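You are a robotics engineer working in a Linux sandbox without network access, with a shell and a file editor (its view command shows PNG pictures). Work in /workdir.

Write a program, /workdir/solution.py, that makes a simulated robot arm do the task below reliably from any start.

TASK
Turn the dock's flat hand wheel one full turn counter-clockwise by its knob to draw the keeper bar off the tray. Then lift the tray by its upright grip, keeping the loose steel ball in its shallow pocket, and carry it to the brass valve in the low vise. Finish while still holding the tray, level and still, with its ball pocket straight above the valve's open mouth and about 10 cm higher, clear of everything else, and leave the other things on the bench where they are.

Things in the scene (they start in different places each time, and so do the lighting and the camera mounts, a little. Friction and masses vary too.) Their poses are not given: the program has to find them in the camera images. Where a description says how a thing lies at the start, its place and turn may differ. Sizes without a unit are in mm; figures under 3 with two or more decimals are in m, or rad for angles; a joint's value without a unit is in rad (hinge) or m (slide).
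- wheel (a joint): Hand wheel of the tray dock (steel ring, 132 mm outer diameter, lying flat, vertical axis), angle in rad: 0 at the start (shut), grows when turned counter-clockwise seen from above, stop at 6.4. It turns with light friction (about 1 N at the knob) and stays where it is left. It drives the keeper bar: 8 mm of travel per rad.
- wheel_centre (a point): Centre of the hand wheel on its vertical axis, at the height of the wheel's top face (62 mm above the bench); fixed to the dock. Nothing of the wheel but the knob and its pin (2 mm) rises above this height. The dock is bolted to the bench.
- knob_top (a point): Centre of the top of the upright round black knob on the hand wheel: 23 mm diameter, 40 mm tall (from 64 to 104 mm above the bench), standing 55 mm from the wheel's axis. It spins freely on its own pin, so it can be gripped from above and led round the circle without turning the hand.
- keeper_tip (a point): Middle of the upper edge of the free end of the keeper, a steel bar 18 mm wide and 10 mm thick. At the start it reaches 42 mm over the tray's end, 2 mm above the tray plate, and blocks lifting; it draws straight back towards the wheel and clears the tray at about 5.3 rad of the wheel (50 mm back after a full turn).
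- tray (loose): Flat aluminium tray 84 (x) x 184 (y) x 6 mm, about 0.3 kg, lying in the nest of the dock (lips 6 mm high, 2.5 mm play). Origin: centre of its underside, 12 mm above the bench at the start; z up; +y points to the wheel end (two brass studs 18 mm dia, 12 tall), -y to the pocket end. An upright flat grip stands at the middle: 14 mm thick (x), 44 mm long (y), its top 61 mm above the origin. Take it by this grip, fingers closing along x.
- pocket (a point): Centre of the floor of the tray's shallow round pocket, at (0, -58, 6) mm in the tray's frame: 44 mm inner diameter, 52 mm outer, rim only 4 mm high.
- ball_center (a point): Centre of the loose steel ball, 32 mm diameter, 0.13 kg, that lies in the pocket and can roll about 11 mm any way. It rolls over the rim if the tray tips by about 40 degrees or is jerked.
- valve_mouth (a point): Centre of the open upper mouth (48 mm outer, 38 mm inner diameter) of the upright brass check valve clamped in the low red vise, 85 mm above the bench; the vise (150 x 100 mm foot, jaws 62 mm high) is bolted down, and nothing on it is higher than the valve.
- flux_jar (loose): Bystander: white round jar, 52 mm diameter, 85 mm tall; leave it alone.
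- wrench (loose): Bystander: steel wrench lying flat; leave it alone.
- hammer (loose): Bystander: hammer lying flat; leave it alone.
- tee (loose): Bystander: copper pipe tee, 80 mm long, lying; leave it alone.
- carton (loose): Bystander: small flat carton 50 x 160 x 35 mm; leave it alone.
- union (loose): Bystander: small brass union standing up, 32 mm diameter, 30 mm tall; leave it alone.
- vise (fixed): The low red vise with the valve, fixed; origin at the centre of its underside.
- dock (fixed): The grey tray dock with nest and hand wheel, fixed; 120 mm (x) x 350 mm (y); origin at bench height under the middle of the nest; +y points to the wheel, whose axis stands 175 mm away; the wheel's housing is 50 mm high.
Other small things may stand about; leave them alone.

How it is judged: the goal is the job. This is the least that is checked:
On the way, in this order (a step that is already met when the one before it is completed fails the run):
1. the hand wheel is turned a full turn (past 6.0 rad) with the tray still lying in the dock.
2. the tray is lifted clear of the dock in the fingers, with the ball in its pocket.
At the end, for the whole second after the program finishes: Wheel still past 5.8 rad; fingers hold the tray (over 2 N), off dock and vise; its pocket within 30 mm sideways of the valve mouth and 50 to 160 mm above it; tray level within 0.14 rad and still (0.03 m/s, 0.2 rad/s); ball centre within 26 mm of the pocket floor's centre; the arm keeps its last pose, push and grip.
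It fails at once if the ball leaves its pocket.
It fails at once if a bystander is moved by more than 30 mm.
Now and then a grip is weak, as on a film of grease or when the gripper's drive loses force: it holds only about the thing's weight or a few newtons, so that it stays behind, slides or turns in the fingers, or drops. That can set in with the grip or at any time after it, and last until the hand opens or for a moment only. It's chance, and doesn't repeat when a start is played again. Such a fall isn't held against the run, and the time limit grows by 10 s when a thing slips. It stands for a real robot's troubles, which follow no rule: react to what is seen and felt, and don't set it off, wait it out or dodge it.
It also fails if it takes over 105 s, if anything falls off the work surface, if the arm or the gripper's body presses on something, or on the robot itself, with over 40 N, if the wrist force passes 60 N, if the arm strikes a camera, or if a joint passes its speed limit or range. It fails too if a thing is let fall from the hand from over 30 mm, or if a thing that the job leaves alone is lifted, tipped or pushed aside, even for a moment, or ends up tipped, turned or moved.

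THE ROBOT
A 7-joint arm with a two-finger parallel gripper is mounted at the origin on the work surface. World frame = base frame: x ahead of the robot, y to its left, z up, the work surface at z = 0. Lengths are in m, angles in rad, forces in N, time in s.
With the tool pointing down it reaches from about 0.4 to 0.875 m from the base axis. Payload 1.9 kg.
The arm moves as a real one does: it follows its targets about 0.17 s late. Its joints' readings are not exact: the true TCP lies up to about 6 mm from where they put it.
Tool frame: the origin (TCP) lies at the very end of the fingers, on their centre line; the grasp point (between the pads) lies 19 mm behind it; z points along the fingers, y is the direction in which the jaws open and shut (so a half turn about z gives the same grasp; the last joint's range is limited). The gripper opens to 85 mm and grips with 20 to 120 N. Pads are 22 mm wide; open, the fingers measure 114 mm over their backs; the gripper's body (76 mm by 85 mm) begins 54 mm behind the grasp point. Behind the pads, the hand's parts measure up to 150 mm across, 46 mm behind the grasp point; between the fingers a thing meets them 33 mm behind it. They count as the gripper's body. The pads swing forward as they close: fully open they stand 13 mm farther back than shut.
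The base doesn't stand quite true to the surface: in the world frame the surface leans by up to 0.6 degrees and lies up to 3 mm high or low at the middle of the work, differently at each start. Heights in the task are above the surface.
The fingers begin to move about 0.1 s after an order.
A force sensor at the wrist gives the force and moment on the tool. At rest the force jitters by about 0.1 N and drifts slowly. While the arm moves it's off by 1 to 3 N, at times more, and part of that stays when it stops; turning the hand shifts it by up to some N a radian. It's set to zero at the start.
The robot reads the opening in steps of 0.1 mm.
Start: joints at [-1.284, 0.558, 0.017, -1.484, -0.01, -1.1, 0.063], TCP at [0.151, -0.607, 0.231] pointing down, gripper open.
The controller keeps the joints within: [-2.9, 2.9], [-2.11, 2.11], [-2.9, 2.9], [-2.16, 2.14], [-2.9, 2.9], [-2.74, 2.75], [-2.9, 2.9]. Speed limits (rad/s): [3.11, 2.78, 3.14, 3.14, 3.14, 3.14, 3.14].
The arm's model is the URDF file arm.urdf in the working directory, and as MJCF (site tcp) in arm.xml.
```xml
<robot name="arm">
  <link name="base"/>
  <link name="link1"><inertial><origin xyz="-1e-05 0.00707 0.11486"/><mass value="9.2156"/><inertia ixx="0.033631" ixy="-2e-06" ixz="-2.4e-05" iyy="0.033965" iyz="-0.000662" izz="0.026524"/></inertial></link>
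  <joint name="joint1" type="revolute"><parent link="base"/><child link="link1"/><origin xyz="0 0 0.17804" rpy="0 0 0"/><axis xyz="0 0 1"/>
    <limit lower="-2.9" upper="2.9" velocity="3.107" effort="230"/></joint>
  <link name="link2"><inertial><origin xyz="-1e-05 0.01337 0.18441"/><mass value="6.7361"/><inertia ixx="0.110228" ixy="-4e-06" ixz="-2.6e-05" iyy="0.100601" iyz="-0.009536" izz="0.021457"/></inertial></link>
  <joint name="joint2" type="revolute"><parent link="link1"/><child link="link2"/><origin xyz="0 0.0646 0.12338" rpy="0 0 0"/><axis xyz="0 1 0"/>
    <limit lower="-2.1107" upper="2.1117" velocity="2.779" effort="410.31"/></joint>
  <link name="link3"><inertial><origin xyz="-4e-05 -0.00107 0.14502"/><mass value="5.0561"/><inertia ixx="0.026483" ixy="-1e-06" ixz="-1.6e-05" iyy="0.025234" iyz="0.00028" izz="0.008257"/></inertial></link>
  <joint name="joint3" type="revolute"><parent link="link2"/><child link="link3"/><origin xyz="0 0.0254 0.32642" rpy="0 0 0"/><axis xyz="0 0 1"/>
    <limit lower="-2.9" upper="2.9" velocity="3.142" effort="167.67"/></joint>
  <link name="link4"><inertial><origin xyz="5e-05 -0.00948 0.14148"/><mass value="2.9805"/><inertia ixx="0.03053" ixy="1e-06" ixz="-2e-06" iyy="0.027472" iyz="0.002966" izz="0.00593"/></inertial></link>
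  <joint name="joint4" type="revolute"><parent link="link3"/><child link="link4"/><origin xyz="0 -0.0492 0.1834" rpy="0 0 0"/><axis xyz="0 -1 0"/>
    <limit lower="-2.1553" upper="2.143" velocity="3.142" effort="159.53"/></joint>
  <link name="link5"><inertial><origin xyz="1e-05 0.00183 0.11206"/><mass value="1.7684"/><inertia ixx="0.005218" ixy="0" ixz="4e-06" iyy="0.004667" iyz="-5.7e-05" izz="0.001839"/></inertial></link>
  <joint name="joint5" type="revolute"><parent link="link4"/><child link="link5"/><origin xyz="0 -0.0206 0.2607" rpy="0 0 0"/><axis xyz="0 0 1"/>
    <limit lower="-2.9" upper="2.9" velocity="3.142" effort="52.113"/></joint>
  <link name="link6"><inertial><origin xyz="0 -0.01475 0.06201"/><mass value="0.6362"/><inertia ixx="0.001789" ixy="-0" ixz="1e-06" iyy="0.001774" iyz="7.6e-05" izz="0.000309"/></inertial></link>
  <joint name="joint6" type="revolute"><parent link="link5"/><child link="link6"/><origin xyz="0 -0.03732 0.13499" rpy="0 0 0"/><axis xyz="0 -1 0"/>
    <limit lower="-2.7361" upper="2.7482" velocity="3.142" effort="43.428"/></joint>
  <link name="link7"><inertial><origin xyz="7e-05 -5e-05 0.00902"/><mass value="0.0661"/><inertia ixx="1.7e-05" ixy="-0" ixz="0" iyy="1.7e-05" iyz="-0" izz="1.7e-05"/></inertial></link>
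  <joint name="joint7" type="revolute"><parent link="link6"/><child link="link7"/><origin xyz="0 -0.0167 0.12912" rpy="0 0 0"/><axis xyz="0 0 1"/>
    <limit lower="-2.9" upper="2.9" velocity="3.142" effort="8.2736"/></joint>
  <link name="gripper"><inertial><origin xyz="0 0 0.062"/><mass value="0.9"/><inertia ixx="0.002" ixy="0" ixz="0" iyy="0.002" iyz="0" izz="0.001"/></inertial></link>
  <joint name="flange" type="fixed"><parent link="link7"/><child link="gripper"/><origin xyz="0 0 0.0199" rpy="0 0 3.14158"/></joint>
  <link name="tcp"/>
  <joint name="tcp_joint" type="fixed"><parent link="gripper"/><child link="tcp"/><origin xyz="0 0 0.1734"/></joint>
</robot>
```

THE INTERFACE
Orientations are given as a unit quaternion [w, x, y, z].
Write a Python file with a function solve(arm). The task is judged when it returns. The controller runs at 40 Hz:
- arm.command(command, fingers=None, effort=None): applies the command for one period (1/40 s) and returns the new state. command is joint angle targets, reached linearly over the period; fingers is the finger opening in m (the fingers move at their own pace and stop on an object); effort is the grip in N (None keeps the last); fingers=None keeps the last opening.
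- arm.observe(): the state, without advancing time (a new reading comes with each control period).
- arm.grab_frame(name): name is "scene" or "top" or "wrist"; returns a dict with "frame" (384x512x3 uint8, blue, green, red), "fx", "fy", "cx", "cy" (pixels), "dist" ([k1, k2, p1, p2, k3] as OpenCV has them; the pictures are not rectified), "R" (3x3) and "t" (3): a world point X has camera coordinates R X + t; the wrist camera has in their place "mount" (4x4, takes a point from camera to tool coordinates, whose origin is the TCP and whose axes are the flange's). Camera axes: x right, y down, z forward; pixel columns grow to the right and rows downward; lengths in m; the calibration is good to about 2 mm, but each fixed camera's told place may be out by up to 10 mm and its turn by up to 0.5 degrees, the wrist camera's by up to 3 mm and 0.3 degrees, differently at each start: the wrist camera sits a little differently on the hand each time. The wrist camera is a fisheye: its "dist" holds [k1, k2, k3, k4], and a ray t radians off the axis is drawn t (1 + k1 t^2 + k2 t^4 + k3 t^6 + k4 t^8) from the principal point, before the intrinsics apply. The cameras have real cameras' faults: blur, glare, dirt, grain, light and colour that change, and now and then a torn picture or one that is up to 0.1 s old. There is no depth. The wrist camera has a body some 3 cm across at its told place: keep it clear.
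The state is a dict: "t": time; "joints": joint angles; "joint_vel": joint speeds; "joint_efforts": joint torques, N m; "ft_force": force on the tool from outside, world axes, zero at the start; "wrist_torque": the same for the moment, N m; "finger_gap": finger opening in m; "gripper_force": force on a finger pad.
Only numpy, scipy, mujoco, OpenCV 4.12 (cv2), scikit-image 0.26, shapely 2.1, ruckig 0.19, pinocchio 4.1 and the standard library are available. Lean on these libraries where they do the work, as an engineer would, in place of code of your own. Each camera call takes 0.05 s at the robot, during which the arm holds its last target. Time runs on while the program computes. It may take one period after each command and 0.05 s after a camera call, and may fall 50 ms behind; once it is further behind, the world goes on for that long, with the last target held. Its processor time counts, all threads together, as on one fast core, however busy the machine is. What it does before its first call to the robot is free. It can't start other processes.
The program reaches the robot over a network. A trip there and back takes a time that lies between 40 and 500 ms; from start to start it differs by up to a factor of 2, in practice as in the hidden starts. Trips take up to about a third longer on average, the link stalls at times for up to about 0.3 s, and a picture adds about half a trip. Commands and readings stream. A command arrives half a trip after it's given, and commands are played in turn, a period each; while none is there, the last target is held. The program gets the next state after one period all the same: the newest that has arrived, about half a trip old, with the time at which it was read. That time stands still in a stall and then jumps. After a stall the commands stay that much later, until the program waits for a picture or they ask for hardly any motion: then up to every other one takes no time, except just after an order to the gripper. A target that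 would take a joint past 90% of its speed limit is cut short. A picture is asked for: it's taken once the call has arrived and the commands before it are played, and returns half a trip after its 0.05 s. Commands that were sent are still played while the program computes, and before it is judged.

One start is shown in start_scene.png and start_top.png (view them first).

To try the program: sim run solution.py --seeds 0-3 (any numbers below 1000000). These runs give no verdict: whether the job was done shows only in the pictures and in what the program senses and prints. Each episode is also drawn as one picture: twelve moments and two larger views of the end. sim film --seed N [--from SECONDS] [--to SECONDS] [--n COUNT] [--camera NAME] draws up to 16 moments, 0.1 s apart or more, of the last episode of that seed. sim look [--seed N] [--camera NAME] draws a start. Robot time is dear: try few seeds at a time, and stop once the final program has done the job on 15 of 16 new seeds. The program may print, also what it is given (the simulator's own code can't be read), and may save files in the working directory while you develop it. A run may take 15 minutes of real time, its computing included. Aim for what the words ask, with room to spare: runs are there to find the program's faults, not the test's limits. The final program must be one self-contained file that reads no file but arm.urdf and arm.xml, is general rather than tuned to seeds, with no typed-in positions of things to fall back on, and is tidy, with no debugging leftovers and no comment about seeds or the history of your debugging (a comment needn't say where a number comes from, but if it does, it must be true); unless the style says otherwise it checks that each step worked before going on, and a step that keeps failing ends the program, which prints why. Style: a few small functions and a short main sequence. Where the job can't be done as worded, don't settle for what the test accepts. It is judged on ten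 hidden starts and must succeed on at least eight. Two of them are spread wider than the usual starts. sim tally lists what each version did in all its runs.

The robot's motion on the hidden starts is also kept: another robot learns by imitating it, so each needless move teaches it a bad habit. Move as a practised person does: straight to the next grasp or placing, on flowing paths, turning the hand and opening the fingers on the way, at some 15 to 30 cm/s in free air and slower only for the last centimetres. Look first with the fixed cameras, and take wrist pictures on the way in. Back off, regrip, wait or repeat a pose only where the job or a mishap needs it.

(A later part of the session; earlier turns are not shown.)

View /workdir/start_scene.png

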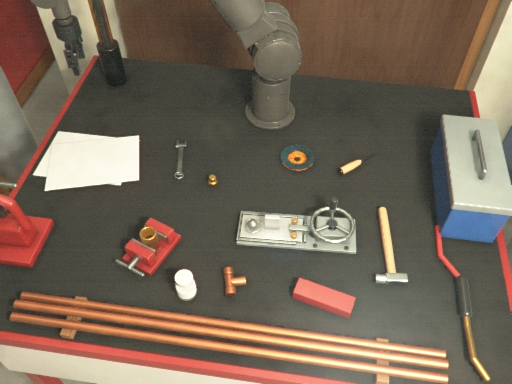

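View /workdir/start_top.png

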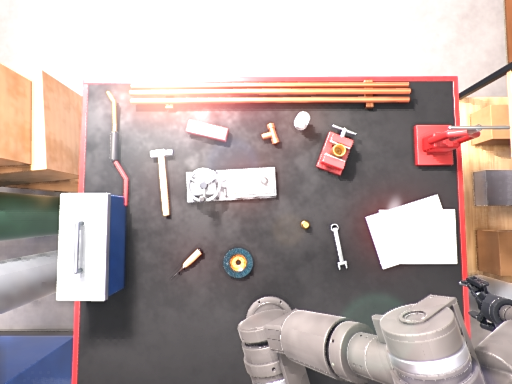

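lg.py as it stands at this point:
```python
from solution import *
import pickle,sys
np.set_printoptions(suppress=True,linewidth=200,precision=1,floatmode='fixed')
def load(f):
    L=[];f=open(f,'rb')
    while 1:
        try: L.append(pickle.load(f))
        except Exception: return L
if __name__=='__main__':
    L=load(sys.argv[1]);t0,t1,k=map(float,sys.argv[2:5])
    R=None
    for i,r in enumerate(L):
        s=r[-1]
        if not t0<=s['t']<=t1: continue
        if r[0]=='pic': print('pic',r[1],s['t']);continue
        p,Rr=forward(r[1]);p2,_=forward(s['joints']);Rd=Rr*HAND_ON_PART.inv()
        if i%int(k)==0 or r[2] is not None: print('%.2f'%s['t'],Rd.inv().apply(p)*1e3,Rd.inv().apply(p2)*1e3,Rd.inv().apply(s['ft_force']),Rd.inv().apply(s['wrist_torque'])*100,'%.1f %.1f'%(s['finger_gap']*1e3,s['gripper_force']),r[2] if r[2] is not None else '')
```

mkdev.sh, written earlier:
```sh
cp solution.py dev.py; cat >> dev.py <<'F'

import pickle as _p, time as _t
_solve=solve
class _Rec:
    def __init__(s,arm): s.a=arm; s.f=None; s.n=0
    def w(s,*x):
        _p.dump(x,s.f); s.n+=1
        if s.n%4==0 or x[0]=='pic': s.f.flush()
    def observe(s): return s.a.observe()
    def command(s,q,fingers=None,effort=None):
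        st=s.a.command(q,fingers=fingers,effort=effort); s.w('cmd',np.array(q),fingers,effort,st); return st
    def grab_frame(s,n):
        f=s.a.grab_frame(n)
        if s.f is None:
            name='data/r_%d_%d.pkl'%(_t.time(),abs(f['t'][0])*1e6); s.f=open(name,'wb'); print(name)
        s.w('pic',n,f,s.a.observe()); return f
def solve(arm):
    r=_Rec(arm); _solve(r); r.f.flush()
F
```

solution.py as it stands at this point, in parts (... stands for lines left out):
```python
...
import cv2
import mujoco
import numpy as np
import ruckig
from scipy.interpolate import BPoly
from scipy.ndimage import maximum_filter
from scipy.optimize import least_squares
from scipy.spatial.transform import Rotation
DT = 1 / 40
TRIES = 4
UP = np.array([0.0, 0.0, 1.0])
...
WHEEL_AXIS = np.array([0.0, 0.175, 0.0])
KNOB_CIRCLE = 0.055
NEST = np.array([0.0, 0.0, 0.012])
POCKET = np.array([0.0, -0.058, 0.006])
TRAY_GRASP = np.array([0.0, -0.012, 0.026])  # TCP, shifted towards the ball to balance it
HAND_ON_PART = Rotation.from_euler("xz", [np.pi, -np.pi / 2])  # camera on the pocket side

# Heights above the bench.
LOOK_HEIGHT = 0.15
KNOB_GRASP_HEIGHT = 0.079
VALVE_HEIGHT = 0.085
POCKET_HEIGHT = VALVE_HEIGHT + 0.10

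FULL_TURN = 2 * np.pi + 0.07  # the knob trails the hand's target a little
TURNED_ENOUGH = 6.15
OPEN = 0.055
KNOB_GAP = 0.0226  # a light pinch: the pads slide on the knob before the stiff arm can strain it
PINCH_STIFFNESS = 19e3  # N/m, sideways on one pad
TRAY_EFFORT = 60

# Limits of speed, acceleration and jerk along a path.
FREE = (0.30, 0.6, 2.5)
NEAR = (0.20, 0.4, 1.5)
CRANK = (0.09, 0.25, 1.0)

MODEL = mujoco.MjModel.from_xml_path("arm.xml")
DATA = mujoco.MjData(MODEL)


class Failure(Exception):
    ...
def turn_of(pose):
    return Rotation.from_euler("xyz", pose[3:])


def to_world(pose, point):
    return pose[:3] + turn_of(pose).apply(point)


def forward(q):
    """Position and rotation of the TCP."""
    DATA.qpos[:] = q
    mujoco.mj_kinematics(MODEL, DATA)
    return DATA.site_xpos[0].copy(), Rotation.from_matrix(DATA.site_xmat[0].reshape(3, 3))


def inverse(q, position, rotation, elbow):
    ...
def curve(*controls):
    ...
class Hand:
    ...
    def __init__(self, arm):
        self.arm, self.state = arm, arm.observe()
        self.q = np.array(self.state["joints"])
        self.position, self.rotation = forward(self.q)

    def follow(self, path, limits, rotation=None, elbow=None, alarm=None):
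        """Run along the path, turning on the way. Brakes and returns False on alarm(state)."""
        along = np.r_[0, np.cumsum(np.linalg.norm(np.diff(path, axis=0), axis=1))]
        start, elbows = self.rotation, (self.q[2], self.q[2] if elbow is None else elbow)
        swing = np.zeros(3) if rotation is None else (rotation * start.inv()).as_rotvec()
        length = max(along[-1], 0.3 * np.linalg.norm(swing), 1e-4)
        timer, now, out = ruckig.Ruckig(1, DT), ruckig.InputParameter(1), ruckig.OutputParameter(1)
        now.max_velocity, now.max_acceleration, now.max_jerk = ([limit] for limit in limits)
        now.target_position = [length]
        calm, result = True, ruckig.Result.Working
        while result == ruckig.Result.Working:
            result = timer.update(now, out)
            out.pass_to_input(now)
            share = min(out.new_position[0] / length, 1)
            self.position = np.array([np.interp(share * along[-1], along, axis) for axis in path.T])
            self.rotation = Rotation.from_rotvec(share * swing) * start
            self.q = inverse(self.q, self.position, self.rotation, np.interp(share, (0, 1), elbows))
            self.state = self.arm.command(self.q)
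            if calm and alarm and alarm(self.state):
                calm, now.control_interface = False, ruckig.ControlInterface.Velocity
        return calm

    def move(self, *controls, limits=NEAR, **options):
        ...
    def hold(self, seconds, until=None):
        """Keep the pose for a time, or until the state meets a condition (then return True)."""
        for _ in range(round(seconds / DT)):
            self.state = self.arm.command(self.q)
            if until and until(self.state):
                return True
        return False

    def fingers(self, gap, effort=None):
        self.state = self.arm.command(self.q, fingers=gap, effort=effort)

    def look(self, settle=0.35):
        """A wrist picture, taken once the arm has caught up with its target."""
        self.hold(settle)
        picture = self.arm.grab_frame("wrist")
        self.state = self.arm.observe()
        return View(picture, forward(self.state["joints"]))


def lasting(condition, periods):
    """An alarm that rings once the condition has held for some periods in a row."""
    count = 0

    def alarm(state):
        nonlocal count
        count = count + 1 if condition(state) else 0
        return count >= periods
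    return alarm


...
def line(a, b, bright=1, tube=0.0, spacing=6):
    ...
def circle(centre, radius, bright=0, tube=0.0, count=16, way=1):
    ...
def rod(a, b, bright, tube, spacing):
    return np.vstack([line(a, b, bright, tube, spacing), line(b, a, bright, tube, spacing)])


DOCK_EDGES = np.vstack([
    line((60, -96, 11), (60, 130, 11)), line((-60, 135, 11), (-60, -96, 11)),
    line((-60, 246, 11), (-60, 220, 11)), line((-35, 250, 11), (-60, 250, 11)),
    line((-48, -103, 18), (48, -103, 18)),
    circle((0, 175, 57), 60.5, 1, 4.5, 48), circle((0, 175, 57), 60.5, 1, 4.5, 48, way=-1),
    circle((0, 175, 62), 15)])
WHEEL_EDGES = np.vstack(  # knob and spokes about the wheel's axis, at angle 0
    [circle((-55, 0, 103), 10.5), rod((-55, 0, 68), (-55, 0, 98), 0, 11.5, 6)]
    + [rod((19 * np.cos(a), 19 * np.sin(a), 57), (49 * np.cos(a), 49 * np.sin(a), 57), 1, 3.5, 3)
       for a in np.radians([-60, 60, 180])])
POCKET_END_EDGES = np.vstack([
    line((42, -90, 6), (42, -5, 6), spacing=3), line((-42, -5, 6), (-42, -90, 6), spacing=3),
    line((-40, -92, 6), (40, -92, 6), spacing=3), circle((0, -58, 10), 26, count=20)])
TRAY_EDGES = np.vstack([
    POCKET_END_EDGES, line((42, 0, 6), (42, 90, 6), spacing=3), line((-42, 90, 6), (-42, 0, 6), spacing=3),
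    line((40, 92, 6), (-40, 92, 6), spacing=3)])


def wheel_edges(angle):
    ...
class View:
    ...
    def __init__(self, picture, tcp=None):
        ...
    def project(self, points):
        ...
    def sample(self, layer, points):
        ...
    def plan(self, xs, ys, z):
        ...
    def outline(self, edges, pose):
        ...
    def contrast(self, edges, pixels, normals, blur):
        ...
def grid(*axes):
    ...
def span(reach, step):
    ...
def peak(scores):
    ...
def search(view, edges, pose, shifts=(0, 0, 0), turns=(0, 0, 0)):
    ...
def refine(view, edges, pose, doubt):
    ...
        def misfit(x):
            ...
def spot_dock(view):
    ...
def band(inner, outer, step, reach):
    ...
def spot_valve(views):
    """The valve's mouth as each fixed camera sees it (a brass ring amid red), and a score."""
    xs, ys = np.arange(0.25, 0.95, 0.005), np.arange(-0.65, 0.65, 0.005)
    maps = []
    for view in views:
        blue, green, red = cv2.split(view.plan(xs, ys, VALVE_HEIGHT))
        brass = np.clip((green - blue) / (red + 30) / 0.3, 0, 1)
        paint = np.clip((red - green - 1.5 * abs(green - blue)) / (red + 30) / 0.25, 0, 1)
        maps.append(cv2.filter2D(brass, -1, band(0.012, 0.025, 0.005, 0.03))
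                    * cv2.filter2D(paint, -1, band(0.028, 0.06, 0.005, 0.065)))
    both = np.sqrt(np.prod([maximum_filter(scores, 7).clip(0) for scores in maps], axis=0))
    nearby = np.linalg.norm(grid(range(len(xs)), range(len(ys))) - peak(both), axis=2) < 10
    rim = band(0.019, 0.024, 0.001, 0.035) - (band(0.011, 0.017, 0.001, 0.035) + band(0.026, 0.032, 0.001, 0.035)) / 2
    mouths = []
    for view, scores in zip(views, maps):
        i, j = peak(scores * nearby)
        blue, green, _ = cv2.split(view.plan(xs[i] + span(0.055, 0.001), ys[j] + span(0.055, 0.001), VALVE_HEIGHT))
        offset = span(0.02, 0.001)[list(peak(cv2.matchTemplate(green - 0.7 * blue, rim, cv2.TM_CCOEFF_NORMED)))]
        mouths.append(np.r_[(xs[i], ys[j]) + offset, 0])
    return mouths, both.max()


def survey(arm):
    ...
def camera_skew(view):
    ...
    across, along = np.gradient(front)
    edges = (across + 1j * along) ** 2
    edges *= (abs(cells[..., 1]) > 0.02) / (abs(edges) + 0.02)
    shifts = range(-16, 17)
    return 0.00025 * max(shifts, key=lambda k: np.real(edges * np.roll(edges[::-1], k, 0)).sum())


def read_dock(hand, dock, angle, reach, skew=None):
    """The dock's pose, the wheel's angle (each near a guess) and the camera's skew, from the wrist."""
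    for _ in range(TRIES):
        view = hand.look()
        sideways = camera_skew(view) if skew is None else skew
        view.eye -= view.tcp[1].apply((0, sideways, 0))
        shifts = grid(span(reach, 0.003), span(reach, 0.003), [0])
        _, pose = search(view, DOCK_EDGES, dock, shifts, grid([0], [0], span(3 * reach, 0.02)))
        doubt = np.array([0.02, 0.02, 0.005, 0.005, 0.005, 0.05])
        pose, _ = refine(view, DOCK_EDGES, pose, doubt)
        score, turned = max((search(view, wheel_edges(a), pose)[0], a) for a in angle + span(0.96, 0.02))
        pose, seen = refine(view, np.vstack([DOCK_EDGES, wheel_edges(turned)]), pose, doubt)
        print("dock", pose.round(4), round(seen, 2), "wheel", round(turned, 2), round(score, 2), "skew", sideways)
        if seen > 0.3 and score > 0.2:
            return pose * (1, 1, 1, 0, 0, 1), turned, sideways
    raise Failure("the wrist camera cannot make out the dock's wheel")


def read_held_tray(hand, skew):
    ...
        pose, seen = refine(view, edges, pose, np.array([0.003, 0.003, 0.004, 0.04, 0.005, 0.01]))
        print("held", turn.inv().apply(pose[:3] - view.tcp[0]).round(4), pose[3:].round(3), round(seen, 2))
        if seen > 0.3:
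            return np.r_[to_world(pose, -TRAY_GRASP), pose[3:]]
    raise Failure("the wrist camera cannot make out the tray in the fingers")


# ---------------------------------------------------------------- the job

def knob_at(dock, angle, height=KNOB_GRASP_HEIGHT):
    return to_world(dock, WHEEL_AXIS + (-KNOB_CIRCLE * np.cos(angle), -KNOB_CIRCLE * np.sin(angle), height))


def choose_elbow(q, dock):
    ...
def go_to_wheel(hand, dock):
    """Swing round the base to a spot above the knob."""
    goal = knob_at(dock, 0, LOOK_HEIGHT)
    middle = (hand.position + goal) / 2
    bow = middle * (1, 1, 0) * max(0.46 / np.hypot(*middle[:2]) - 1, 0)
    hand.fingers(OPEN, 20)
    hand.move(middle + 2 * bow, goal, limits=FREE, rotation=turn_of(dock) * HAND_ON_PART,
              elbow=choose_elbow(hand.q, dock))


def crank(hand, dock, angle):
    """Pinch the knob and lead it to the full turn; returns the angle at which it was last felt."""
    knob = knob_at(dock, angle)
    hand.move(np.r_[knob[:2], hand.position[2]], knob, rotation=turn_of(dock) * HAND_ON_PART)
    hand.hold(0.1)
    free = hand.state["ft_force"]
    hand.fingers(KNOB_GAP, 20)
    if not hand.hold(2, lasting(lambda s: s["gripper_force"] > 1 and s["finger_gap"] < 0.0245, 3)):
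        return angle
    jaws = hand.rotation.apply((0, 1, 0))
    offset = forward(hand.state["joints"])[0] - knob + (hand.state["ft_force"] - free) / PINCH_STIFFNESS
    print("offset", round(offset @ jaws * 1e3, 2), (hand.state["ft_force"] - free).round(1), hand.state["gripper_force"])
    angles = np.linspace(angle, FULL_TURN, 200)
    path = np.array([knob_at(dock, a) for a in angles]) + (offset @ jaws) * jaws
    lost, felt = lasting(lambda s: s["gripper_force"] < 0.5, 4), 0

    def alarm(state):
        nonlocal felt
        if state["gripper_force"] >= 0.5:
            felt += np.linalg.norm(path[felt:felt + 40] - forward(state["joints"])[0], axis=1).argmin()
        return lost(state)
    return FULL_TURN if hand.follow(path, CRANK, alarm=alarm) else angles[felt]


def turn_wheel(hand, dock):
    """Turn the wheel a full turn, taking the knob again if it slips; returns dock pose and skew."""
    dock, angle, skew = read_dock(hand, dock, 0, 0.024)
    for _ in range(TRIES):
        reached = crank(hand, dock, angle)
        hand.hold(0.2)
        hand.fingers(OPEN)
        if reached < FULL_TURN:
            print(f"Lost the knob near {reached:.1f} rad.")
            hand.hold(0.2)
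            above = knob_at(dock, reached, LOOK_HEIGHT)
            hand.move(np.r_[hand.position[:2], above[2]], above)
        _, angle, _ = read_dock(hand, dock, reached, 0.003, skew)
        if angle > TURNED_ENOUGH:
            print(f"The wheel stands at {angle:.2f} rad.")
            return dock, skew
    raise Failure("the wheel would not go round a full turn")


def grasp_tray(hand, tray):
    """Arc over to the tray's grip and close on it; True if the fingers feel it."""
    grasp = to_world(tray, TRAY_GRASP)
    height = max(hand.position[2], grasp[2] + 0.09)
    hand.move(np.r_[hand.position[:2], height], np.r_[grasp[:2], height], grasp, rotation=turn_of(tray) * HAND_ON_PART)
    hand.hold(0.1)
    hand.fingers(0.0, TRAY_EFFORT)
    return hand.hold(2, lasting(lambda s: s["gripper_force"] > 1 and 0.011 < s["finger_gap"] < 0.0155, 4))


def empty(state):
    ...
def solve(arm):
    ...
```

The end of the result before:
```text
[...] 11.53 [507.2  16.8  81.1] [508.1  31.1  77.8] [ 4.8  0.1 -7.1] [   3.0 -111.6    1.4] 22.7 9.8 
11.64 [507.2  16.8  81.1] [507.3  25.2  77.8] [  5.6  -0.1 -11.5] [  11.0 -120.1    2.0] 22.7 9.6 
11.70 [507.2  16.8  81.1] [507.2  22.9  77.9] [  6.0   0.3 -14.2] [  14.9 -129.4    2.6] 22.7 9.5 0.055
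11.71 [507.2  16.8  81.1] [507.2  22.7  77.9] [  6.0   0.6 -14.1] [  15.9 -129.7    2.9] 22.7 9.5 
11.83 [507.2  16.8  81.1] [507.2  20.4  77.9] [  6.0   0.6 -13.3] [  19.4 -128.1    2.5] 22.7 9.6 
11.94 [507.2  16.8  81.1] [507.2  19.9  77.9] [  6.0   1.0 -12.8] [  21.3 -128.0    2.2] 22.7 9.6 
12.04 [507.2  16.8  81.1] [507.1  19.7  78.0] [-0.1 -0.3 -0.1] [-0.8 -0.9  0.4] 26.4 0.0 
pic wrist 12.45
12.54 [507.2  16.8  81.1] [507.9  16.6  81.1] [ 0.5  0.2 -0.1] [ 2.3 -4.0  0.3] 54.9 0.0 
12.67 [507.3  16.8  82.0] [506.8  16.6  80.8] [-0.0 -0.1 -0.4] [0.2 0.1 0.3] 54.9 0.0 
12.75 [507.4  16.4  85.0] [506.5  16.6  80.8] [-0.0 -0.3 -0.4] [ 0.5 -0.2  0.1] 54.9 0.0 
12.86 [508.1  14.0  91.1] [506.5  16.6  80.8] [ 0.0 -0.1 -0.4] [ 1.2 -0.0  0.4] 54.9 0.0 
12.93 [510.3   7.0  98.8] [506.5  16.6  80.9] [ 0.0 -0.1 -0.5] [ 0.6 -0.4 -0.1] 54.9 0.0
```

```bash
cd /workdir; cat > t6.py <<'E'
from lg import *
import solution as S
class H:
    def __init__(s,w): s.w=w
    def look(s): s.v=View(s.w[2],forward(s.w[3]['joints'])); return s.v
ims=[]
for f,d in(('36623',(.505,.116,0,0,0,-.33)),('60993',(.51,.149,0,0,0,.09)),('24981',(.52,.121,0,0,0,.2)),('43695',(.58,-.078,0,0,0,.13))):
    L=load('data/r_1799218180_%s.pkl'%f);P=[r for r in L if r[0]=='pic' and r[1]=='wrist']
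    for w in P[:2]:
        h=H(w);dock,a,sk=read_dock(h,np.array(d),0,.006);v=h.v
        im=cv2.resize((255*(v.image/255.)**.7).astype('u1'),None,fx=4,fy=4,interpolation=cv2.INTER_CUBIC)
        pts=list(v.outline(np.vstack([DOCK_EDGES,wheel_edges(a)]),dock)[1])
        for s in(1,-1):
            for z in(-.006,-.02,-.04): pts+=list(v.project(v.tcp[0]+v.tcp[1].apply([[.011,s*.02745,z],[-.011,s*.02745,z]])))
        for u in pts: cv2.circle(im,tuple(((u+.5)*4-.5).round().astype(int)),1,(0,0,255),-1)
        ims.append(im[560:1120,720:1260])
cv2.imwrite('m.png',np.vstack([np.hstack(ims[0::2]),np.hstack(ims[1::2])]))
E
python t6.py
```

View /workdir/m.png

```text
dock [ 0.5  0.1  0.0  0.0  0.0 -0.3] 0.6 wheel 0.0 0.46 skew 0.00075
dock [ 0.5  0.1  0.0  0.0 -0.0 -0.3] 0.55 wheel 0.12 0.53 skew 0.001
dock [ 0.5  0.1  0.0 -0.0 -0.0  0.1] 0.7 wheel 0.0 0.84 skew -0.002
dock [ 0.5  0.1  0.0 -0.0  0.0  0.1] 0.57 wheel 0.04 0.6 skew -0.00175
dock [ 0.5  0.1  0.0  0.0 -0.0  0.2] 0.69 wheel 0.0 0.34 skew 0.00025
dock [ 0.5  0.1  0.0  0.0 -0.0  0.2] 0.54 wheel 0.02 0.46 skew 0.00025
dock [ 0.6 -0.1  0.0  0.0 -0.0  0.1] 0.73 wheel 0.0 0.64 skew 0.0
dock [ 0.6 -0.1  0.0  0.0 -0.0  0.1] 0.56 wheel 0.08 0.66 skew 0.0
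```

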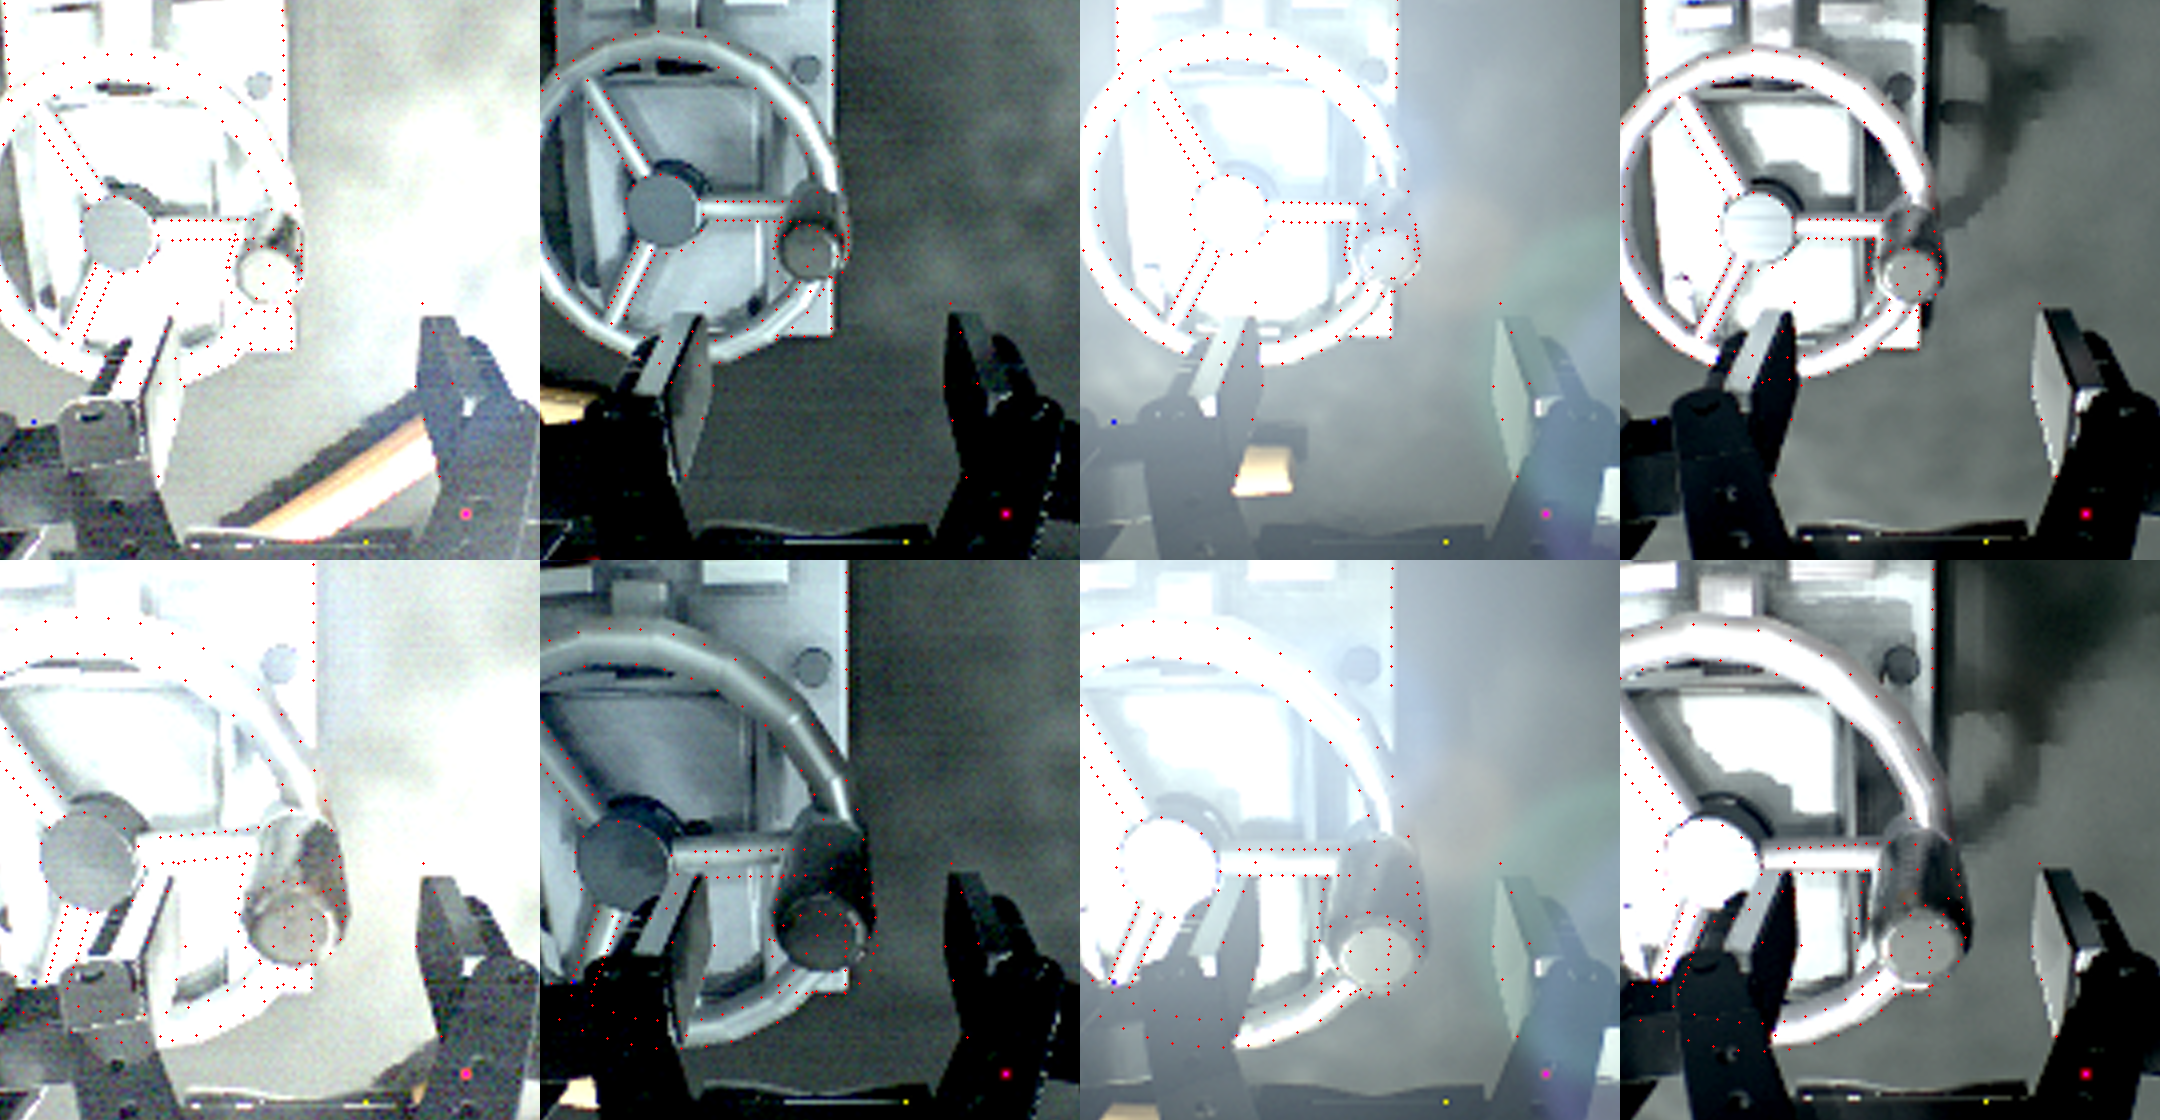

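```bash
cd /workdir; python - <<'E'
s=open('solution.py').read()
def rep(a,b):
    global s
    assert s.count(a)==1,a
    s=s.replace(a,b)
rep("2 * np.pi + 0.07","2 * np.pi + 0.05")
rep("PINCH_STIFFNESS = 19e3","PINCH_STIFFNESS = 30e3")
rep("CRANK = (0.09,","CRANK = (0.08,")
rep("TRAY_EFFORT = 60\n","TRAY_EFFORT = 60\nEASED_GAP = 0.0136  # holds the tray, yet lets it slide up in the fingers when it lands\n")
rep("FREE = (0.30","FREE = (0.30")
rep('''    """An alarm that rings once the condition has held for some periods in a row."""
    count = 0

    def alarm(state):
        nonlocal count
        count = count + 1 if condition(state) else 0
        return count >= periods
''','''    """An alarm that rings once the condition has held for some fresh readings in a row."""
    times = set()

    def alarm(state):
        times.add(state["t"])
        if not condition(state):
            times.clear()
        return len(times) >= readings
''')
rep("def lasting(condition, periods)","def lasting(condition, readings)")
rep('''    def look(self''','''    def close_on(self, width, gap, effort):
        """Close the fingers until they rest on a thing this wide; returns the pad force, 0 on a miss."""
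        self.hold(0.1)
        self.fingers(gap, effort)
        self.hold(2, lasting(lambda s: s["finger_gap"] < width + 0.0015, 4))
        return self.state["gripper_force"] * (abs(self.state["finger_gap"] - width) < 0.003)

    def look(self''')
rep("NEST = np","KNOB_WIDTH = 0.023\nGRIP_WIDTH = 0.014\nNEST = np")
rep('''    line((40, 92, 6), (-40, 92, 6), spacing=3)])
''','''    line((40, 92, 6), (-40, 92, 6), spacing=3)])
BALL_EDGES = circle((0, -58, 22), 16, count=32)
''')
rep('''            return pose * (1, 1, 1, 0, 0, 1), turned, sideways''','''            return levelled(pose, WHEEL_AXIS + KNOB_GRASP_HEIGHT * UP), turned, sideways''')
rep('''def forward(q):''','''def levelled(pose, pivot):
    """The pose without its tilt, turned about a point of its own frame."""
    level = pose * (0, 0, 0, 0, 0, 1)
    return np.r_[to_world(pose, pivot) - to_world(level, pivot), level[3:]]


def forward(q):''')
rep('''    def look(self, settle=0.35):
        """A wrist picture, taken once the arm has caught up with its target."""
        self.hold(settle)
        picture = self.arm.grab_frame("wrist")
        self.state = self.arm.observe()
        return View(picture, forward(self.state["joints"]))
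''','''    def look(self):
        """A wrist picture, taken once the arm has caught up with its target."""
        self.hold(0.35)
        picture = self.arm.grab_frame("wrist")
        self.state = self.arm.observe()
        view = View(picture, forward(self.state["joints"]))
        if self.skew is None:
            self.skew = camera_skew(view)
        view.eye -= view.tcp[1].apply((0, self.skew, 0))
        return view
''')
rep("self.arm, self.state = arm, arm.observe()","self.arm, self.state, self.skew = arm, arm.observe(), None")
a=s.index("def read_dock");b=s.index("# ---------------------------------------------------------------- the job")
s=s[:a]+'''def read_dock(hand, dock, angle, reach):
    """The dock's pose and the wheel's angle, each near a guess, from the wrist camera."""
    shifts, turns = grid(span(reach, 0.003), span(reach, 0.003), [0]), grid([0], [0], span(3 * reach, 0.02))
    doubt = np.array([0.02, 0.02, 0.005, 0.005, 0.005, 0.05])
    for _ in range(TRIES):
        view = hand.look()
        pose, _ = refine(view, DOCK_EDGES, search(view, DOCK_EDGES, dock, shifts, turns)[1], doubt)
        score, turned = max((search(view, wheel_edges(a), pose)[0], a) for a in angle + span(0.96, 0.02))
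        pose, seen = refine(view, np.vstack([DOCK_EDGES, wheel_edges(turned)]), pose, doubt)
        print("dock", pose.round(4), round(seen, 2), "wheel", round(turned, 2), round(score, 2), "skew", hand.skew)  #DBG
        if seen > 0.3 and score > 0.2:
            return levelled(pose, WHEEL_AXIS + KNOB_GRASP_HEIGHT * UP), turned
    raise Failure("the wrist camera cannot make out the dock's wheel")


def read_held_tray(hand):
    """The tray's pose in the fingers, how far it has slid down and swung, and whether the ball shows."""
    edges = POCKET_END_EDGES - np.r_[TRAY_GRASP, np.zeros(5)]
    shifts, turns = grid([0], span(0.012, 0.002), np.arange(-0.03, 0.007, 0.003)), grid(span(0.48, 0.04), [0], [0])
    for _ in range(TRIES):
        view = hand.look()
        seated = np.r_[view.tcp[0], (view.tcp[1] * HAND_ON_PART.inv()).as_euler("xyz")]
        _, pose = search(view, edges, seated, shifts, turns)
        pose, seen = refine(view, edges, pose, np.array([0.003, 0.003, 0.004, 0.04, 0.005, 0.01]))
        print("held", turn_of(seated).inv().apply(pose[:3] - view.tcp[0]).round(4), pose[3:].round(3), round(seen, 2))  #DBG
        if seen > 0.3:
            tray = np.r_[to_world(pose, -TRAY_GRASP), pose[3:]]
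            ball, _ = search(view, BALL_EDGES, tray, grid(span(0.012, 0.001), span(0.012, 0.001), [0]))
            print("ball", round(ball, 2))  #DBG
            return tray, seated[2] - pose[2], pose[3] - seated[3], ball > 0.4
    raise Failure("the wrist camera cannot make out the tray in the fingers")


def read_loose_tray(hand, guess):
    """The pose of the tray where it lies near a guess, or None if it does not show clearly."""
    view = hand.look()
    shifts, turns = grid(span(0.06, 0.004), span(0.06, 0.004), [0]), grid([0], [0], span(0.5, 0.05))
    _, pose = search(view, TRAY_EDGES, guess, shifts, turns)
    pose, seen = refine(view, TRAY_EDGES, pose, np.array([0.01, 0.01, 0.008, 0.02, 0.02, 0.05]))
    print("loose", pose.round(4), round(seen, 2))  #DBG
    return pose if seen > 0.55 else None


'''+s[b:]
rep('''    hand.hold(0.1)
    free = hand.state["ft_force"]
    hand.fingers(KNOB_GAP, 20)
    if not hand.hold(2, lasting(lambda s: s["gripper_force"] > 1 and s["finger_gap"] < 0.0245, 3)):
''','''    free = hand.state["ft_force"]
    if hand.close_on(KNOB_WIDTH, KNOB_GAP, 20) < 0.5:
''')
rep('hand.state["gripper_force"])\n    angles','hand.state["gripper_force"])  #DBG\n    angles')
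a=s.index("def turn_wheel")
s=s[:a]+'''def turn_wheel(hand, dock, angle):
    """Turn the wheel a full turn, taking the knob again where it has slipped."""
    for _ in range(TRIES):
        reached = crank(hand, dock, angle)
        hand.hold(0.2)
        hand.fingers(OPEN)
        if reached < FULL_TURN:
            print(f"Lost the knob near {reached:.1f} rad.")
            above = knob_at(dock, reached, LOOK_HEIGHT)
            hand.move(np.r_[hand.position[:2], above[2]], above)
        _, angle = read_dock(hand, dock, reached, 0.003)
        if angle > TURNED_ENOUGH:
            print(f"The wheel stands at {angle:.2f} rad.")
            return
    raise Failure("the wheel would not go round a full turn")


def weak(state):
    return state["gripper_force"] < TRAY_EFFORT / 3


def empty(state):
    return state["finger_gap"] < GRIP_WIDTH - 0.004


def grasp_tray(hand, tray):
    """Arc over to the tray's grip and close on it; True if the fingers hold it firmly."""
    grasp = to_world(tray, TRAY_GRASP)
    if np.linalg.norm(grasp - hand.position) > 0.003:
        height = max(hand.position[2], grasp[2] + 0.09)
        hand.move(np.r_[hand.position[:2], height], np.r_[grasp[:2], height], grasp,
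                  rotation=turn_of(tray) * HAND_ON_PART)
    return hand.close_on(GRIP_WIDTH, 0.0, TRAY_EFFORT) > TRAY_EFFORT / 3


def carry(hand, goal):
    """Lift the tray straight out and bring it to the goal; False if the grip gives way."""
    end = to_world(goal, TRAY_GRASP)
    for _ in range(TRIES):
        top = np.r_[hand.position[:2], end[2]]
        if hand.move(top, top, end, rotation=turn_of(goal) * HAND_ON_PART, alarm=lasting(lambda s: weak(s) or empty(s), 2)):
            return True
        if weak(hand.state) or empty(hand.state):
            break
    return False


def settle_tray(hand, goal):
    """Check the tray at the goal and make up for a past slip. Returns how far it sags if it still slips."""
    before = None
    for _ in range(TRIES):
        hand.hold(0.1)
        if weak(hand.state) or empty(hand.state):
            return GRIP_DEPTH
        tray, slide, swing, ball = read_held_tray(hand)
        if before and (slide - before[0] > 0.003 or abs(swing - before[1]) > 0.06):
            break
        miss = to_world(tray, POCKET) - to_world(goal, POCKET)
        if np.hypot(*miss[:2]) < 0.012 and abs(miss[2]) < 0.008 and abs(tray[3]) < 0.07:
            if weak(hand.state):
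                break
            print("The tray is level over the valve; the ball", "is in its pocket." if ball else "cannot be made out.")
            return None
        print(f"The tray has slid {slide * 1e3:.0f} mm and swung {swing:.2f} rad in the fingers.")
        before, righting = (slide, swing), turn_of(goal) * turn_of(tray).inv()
        tcp, turn = forward(hand.state["joints"])
        hand.move(goal[:3] + righting.apply(tcp - tray[:3]), rotation=righting * turn)
    return max(slide, 0) + 0.092 * abs(swing)


def put_back(hand, tray, sag):
    """Set a slipping tray down where it was taken from."""
    grasp = to_world(tray, TRAY_GRASP)
    above = np.r_[grasp[:2], hand.position[2]]
    low = grasp + min(sag + 0.008, above[2] - grasp[2]) * UP
    if hand.move(above, above, low, rotation=turn_of(tray) * HAND_ON_PART, alarm=empty):
        hand.fingers(EASED_GAP)
        hand.hold(0.2)
        hand.move(grasp, limits=CRANK)
        hand.hold(0.2)


def find_fallen_tray(hand, tray):
    """The tray's pose after it has left the fingers; `tray` is where it was taken from."""
    below = np.r_[hand.last_loaded[:2] - turn_of(tray).apply(TRAY_GRASP)[:2], tray[2] - 0.006, 0, 0, tray[5]]
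    hand.fingers(OPEN)
    hand.move(np.r_[hand.last_loaded[:2], max(hand.position[2], tray[2] + LOOK_HEIGHT)])
    for _ in range(TRIES):
        found = read_loose_tray(hand, below)
        place = below if found is None else found
        if np.linalg.norm((place - tray)[:2]) < (0.015 if found is None else 0.005) and abs(place[5] - tray[5]) < 0.05:
            return tray
        if found is not None:
            return found
    raise Failure("the tray has fallen and cannot be found")


def bring_tray(hand, tray, mouth):
    """Hold the tray with its pocket over the valve's mouth, taking it afresh after a slip."""
    for _ in range(TRIES):
        level = tray * (0, 0, 0, 0, 0, 1)
        goal = np.r_[mouth + POCKET_ABOVE_MOUTH * UP - to_world(level, POCKET), level[3:]]
        if grasp_tray(hand, tray):
            sag = settle_tray(hand, goal) if carry(hand, goal) else GRIP_DEPTH
            if sag is None:
                return
            if not empty(hand.state):
                print("The grip is weak: setting the tray down.")
                put_back(hand, tray, sag)
        if empty(hand.state):
            print("The tray is not in the fingers.")
            tray = find_fallen_tray(hand, tray)
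        else:
            hand.fingers(OPEN)
            hand.hold(2, lambda s: s["finger_gap"] > 2 * GRIP_WIDTH)
    raise Failure("the tray keeps slipping")


def solve(arm):
    hand = Hand(arm)
    try:
        dock, to_valve = survey(arm)
        go_to_wheel(hand, dock)
        dock, angle = read_dock(hand, dock, 0, 0.024)
        turn_wheel(hand, dock, angle)
        globals().update(HAND=hand, MOUTH=dock[:3] + to_valve)  #DBG
        bring_tray(hand, np.r_[to_world(dock, NEST), dock[3:]], dock[:3] + to_valve)
    except Failure as why:
        print(f"Stopped: {why}.")
'''
rep("POCKET_HEIGHT = VALVE_HEIGHT + 0.10","POCKET_ABOVE_MOUTH = 0.10")
rep("GRIP_WIDTH = 0.014\n","GRIP_WIDTH = 0.014\nGRIP_DEPTH = 0.03  # how far the tray can slide before it leaves the pads\n")
rep("np.r_[(xs[i], ys[j]) + offset, 0]","np.r_[(xs[i], ys[j]) + offset, VALVE_HEIGHT]")
rep('''            self.state = self.arm.command(self.q)
            if calm''','''            self.send()
            if calm''')
rep('''            self.state = self.arm.command(self.q)
            if until''','''            self.send()
            if until''')
rep('''    def fingers(self, gap, effort=None):
        self.state = self.arm.command(self.q, fingers=gap, effort=effort)
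''','''    def send(self, gap=None, effort=None):
        """One control period; notes where the hand was when it last felt a thing between its pads."""
        self.state = self.arm.command(self.q, fingers=gap, effort=effort)
        if self.state["gripper_force"] >= TOUCH and not empty(self.state):
            self.last_felt = forward(self.state["joints"])[0]
''')
s=s.replace("hand.fingers(","hand.send(").replace("self.fingers(","self.send(").replace("last_loaded","last_felt")
rep("        self.position, self.rotation = forward(self.q)\n","        self.position, self.rotation = forward(self.q)\n        self.last_felt = self.position\n")
rep("TRAY_EFFORT = 60\n","TOUCH = 0.5  # N on a pad\nTRAY_EFFORT = 60\n")
rep("20) < 0.5:","20) < TOUCH:")
a=s.index("    lost, felt = lasting");b=s.index("def turn_wheel")
s=s[:a]+'''    if hand.follow(path, CRANK, alarm=lasting(lambda s: s["gripper_force"] < TOUCH, 4)):
        return FULL_TURN
    braked = angles[0] + ...
    return 0


'''+s[b:]
rep('''    angles = np.linspace(angle, FULL_TURN, 200)
    path = np.array([knob_at(dock, a) for a in angles]) + (offset @ jaws) * jaws
    if hand.follow(path, CRANK, alarm=lasting(lambda s: s["gripper_force"] < TOUCH, 4)):
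        return FULL_TURN
    braked = angles[0] + ...
    return 0
''','''    angles = np.linspace(angle, FULL_TURN, 200)
    path = np.array([knob_at(dock, a) for a in angles]) + (offset @ jaws) * jaws
    if hand.follow(path, CRANK, alarm=lasting(lambda s: s["gripper_force"] < TOUCH, 4)):
        return FULL_TURN
    recent = abs(angles - np.interp(hand.progress, (0, 1), (angle, FULL_TURN))) < np.pi
    return angles[recent][np.linalg.norm(path[recent] - hand.last_felt, axis=1).argmin()]
''')
rep('''            share = min(out.new_position[0] / length, 1)
''','''            self.progress = share = min(out.new_position[0] / length, 1)
''')
rep("self.last_felt = self.position\n","self.last_felt, self.progress = self.position, 0.0\n")
rep('''    grasp = to_world(tray, TRAY_GRASP)
    if np.linalg''','''    grasp = hand.last_felt = to_world(tray, TRAY_GRASP)
    if np.linalg''')
open('work.py','w').write(s)
E
sed -i 's/^cp solution.py dev.py/grep -v "#DBG" work.py > solution.py; cp work.py dev.py/' mkdev.sh
cat >> mkdev.sh <<'E'
cp dev.py devv.py; cat >> devv.py <<'F'
_s2=solve
def solve(arm):
    _s2(arm); h=HAND
    h.move(h.position+h.rotation.apply((-.11,0,0))); v=h.look()
    blue,green,_=cv2.split(v.plan(MOUTH[0]+span(.055,.001),MOUTH[1]+span(.055,.001),MOUTH[2]))
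    rim = band(0.019, 0.024, 0.001, 0.035) - (band(0.011, 0.017, 0.001, 0.035) + band(0.026, 0.032, 0.001, 0.035)) / 2
    M=cv2.matchTemplate(green-.7*blue,rim,cv2.TM_CCOEFF_NORMED); print('valve err mm',np.array(peak(M))-20,M.max())
F
E
sh mkdev.sh; sim run devv.py --seeds 5-10
```

```text
seed 5: ran (24.11 s, 0.57 s of it while the program computed)
  peaks (forces smoothed over 0.04 s; joint_speed as a share of its limit): {'wrist_N': 18.08, 'joint_speed': 0.26}
  printed:
    data/r_1799218504_43196.pkl
    dock [ 5.331e-01  7.670e-02  9.000e-04  1.050e-02  2.000e-04 -3.367e-01] 0.67 wheel 0.0 0.75 skew 0.00025
    offset 0.05 [-1.2  0.7  2.9] 6.882547661662102
    dock [ 0.5331  0.0775  0.0006  0.0062 -0.0049 -0.339 ] 0.57 wheel 6.23 0.51 skew 0.00025
    The wheel stands at 6.23 rad.
    held [-0.0004 -0.0024 -0.004 ] [ 0.016 -0.    -0.336] 0.9
    ball 0.9
    The tray is level over the valve; the ball is in its pocket.
    valve err mm [-4 -3] 0.4506594
seed 6: ran (22.73 s, 0.58 s of it while the program computed)
  peaks (forces smoothed over 0.04 s; joint_speed as a share of its limit): {'wrist_N': 16.04, 'joint_speed': 0.28}
  printed:
    data/r_1799218503_20550.pkl
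    dock [ 0.5907 -0.0713  0.006   0.0058  0.0031 -0.4772] 0.72 wheel -0.02 0.89 skew 0.001
    offset 0.78 [-8.4  4.6 14.8] 6.916205585002899
    dock [ 0.5897 -0.0726  0.0067  0.0067 -0.0065 -0.4797] 0.67 wheel 6.29 0.85 skew 0.001
    The wheel stands at 6.29 rad.
    held [ 0.0003 -0.0029 -0.0026] [ 0.    -0.    -0.479] 0.79
    ball 0.75
    The tray is level over the valve; the ball is in its pocket.
    valve err mm [-3 -4] 0.44554642
seed 7: ran (22.18 s, 0.49 s of it while the program computed)
  peaks (forces smoothed over 0.04 s; joint_speed as a share of its limit): {'wrist_N': 22.05, 'joint_speed': 0.26}
  printed:
    data/r_1799218502_40151.pkl
    dock [ 0.4728 -0.0642  0.0025  0.0135  0.0049 -0.1876] 0.69 wheel 0.02 0.63 skew -0.00075
    offset 2.39 [-7.8  1.8 14.5] 8.094880655407906
    dock [ 0.4728 -0.0646  0.0026  0.0178  0.0017 -0.1864] 0.59 wheel 6.37 0.64 skew -0.00075
    The wheel stands at 6.37 rad.
    held [ 0.0008 -0.0051 -0.004 ] [ 0.059  0.001 -0.189] 0.82
    ball 0.66
    The tray is level over the valve; the ball is in its pocket.
    valve err mm [-3 -2] 0.42819276
seed 8: ran (23.16 s, 0.57 s of it while the program computed)
  peaks (forces smoothed over 0.04 s; joint_speed as a share of its limit): {'wrist_N': 23.27, 'joint_speed': 0.26}
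  printed:
    data/r_1799218504_9580.pkl
    dock [ 0.4617  0.0855  0.0017  0.0091  0.0019 -0.341 ] 0.72 wheel 0.04 0.75 skew -0.00125
    offset 0.1 [-2.7  1.  11.3] 7.028603106737137
    dock [ 0.461   0.0824  0.0022  0.0069 -0.0041 -0.3415] 0.7 wheel 6.31 0.85 skew -0.00125
    The wheel stands at 6.31 rad.
    held [-0.     -0.0026 -0.0039] [-0.003 -0.    -0.342] 0.8
    ball 0.78
    The tray is level over the valve; the ball is in its pocket.
    valve err mm [-2 -3] 0.3474058
seed 9: ran (22.59 s, 0.52 s of it while the program computed)
  peaks (forces smoothed over 0.04 s; joint_speed as a share of its limit): {'wrist_N': 17.1, 'joint_speed': 0.23}
  printed:
    data/r_1799218591_55064.pkl
    dock [ 0.5668  0.1152  0.0015 -0.002  -0.0044 -0.0592] 0.74 wheel 0.0 0.51 skew 0.001
    offset -0.31 [ 0.4 -0.7  1.9] 6.654263287782669
    dock [ 0.5665  0.114   0.0017 -0.004  -0.0009 -0.0608] 0.57 wheel 6.25 0.77 skew 0.001
    The wheel stands at 6.25 rad.
    held [-0.0003 -0.0029 -0.0005] [-0.002 -0.    -0.053] 0.86
    ball 0.61
    The tray is level over the valve; the ball is in its pocket.
    valve err mm [ 2 -7] 0.56510884
seed 10: ran (22.27 s, 0.57 s of it while the program computed)
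  peaks (forces smoothed over 0.04 s; joint_speed as a share of its limit): {'wrist_N': 18.86, 'joint_speed': 0.25}
  printed:
    data/r_1799218593_17832.pkl
    dock [ 5.547e-01 -5.000e-04  2.300e-03  7.100e-03 -7.900e-03 -1.711e-01] 0.69 wheel -0.02 0.69 skew -0.00175
    offset -0.19 [-0.5  0.5  2.5] 6.829862594604492
    dock [ 5.547e-01 -1.000e-04  1.600e-03  2.000e-03 -1.000e-04 -1.724e-01] 0.56 wheel 6.31 0.74 skew -0.00175
    The wheel stands at 6.31 rad.
    held [ 0.0002 -0.0033 -0.0022] [ 0.021 -0.002 -0.169] 0.91
    ball 0.92
    The tray is level over the valve; the ball is in its pocket.
    valve err mm [ 0 -4] 0.41677395
seed 5 drawn, picture: /workdir/pics/film_19_5.png
seed 6 drawn, picture: /workdir/pics/film_19_6.png
seed 7 drawn, picture: /workdir/pics/film_19_7.png
seed 8 drawn, picture: /workdir/pics/film_19_8.png
seed 9 drawn, picture: /workdir/pics/film_19_9.png
seed 10 drawn, picture: /workdir/pics/film_19_10.png
6 run
```

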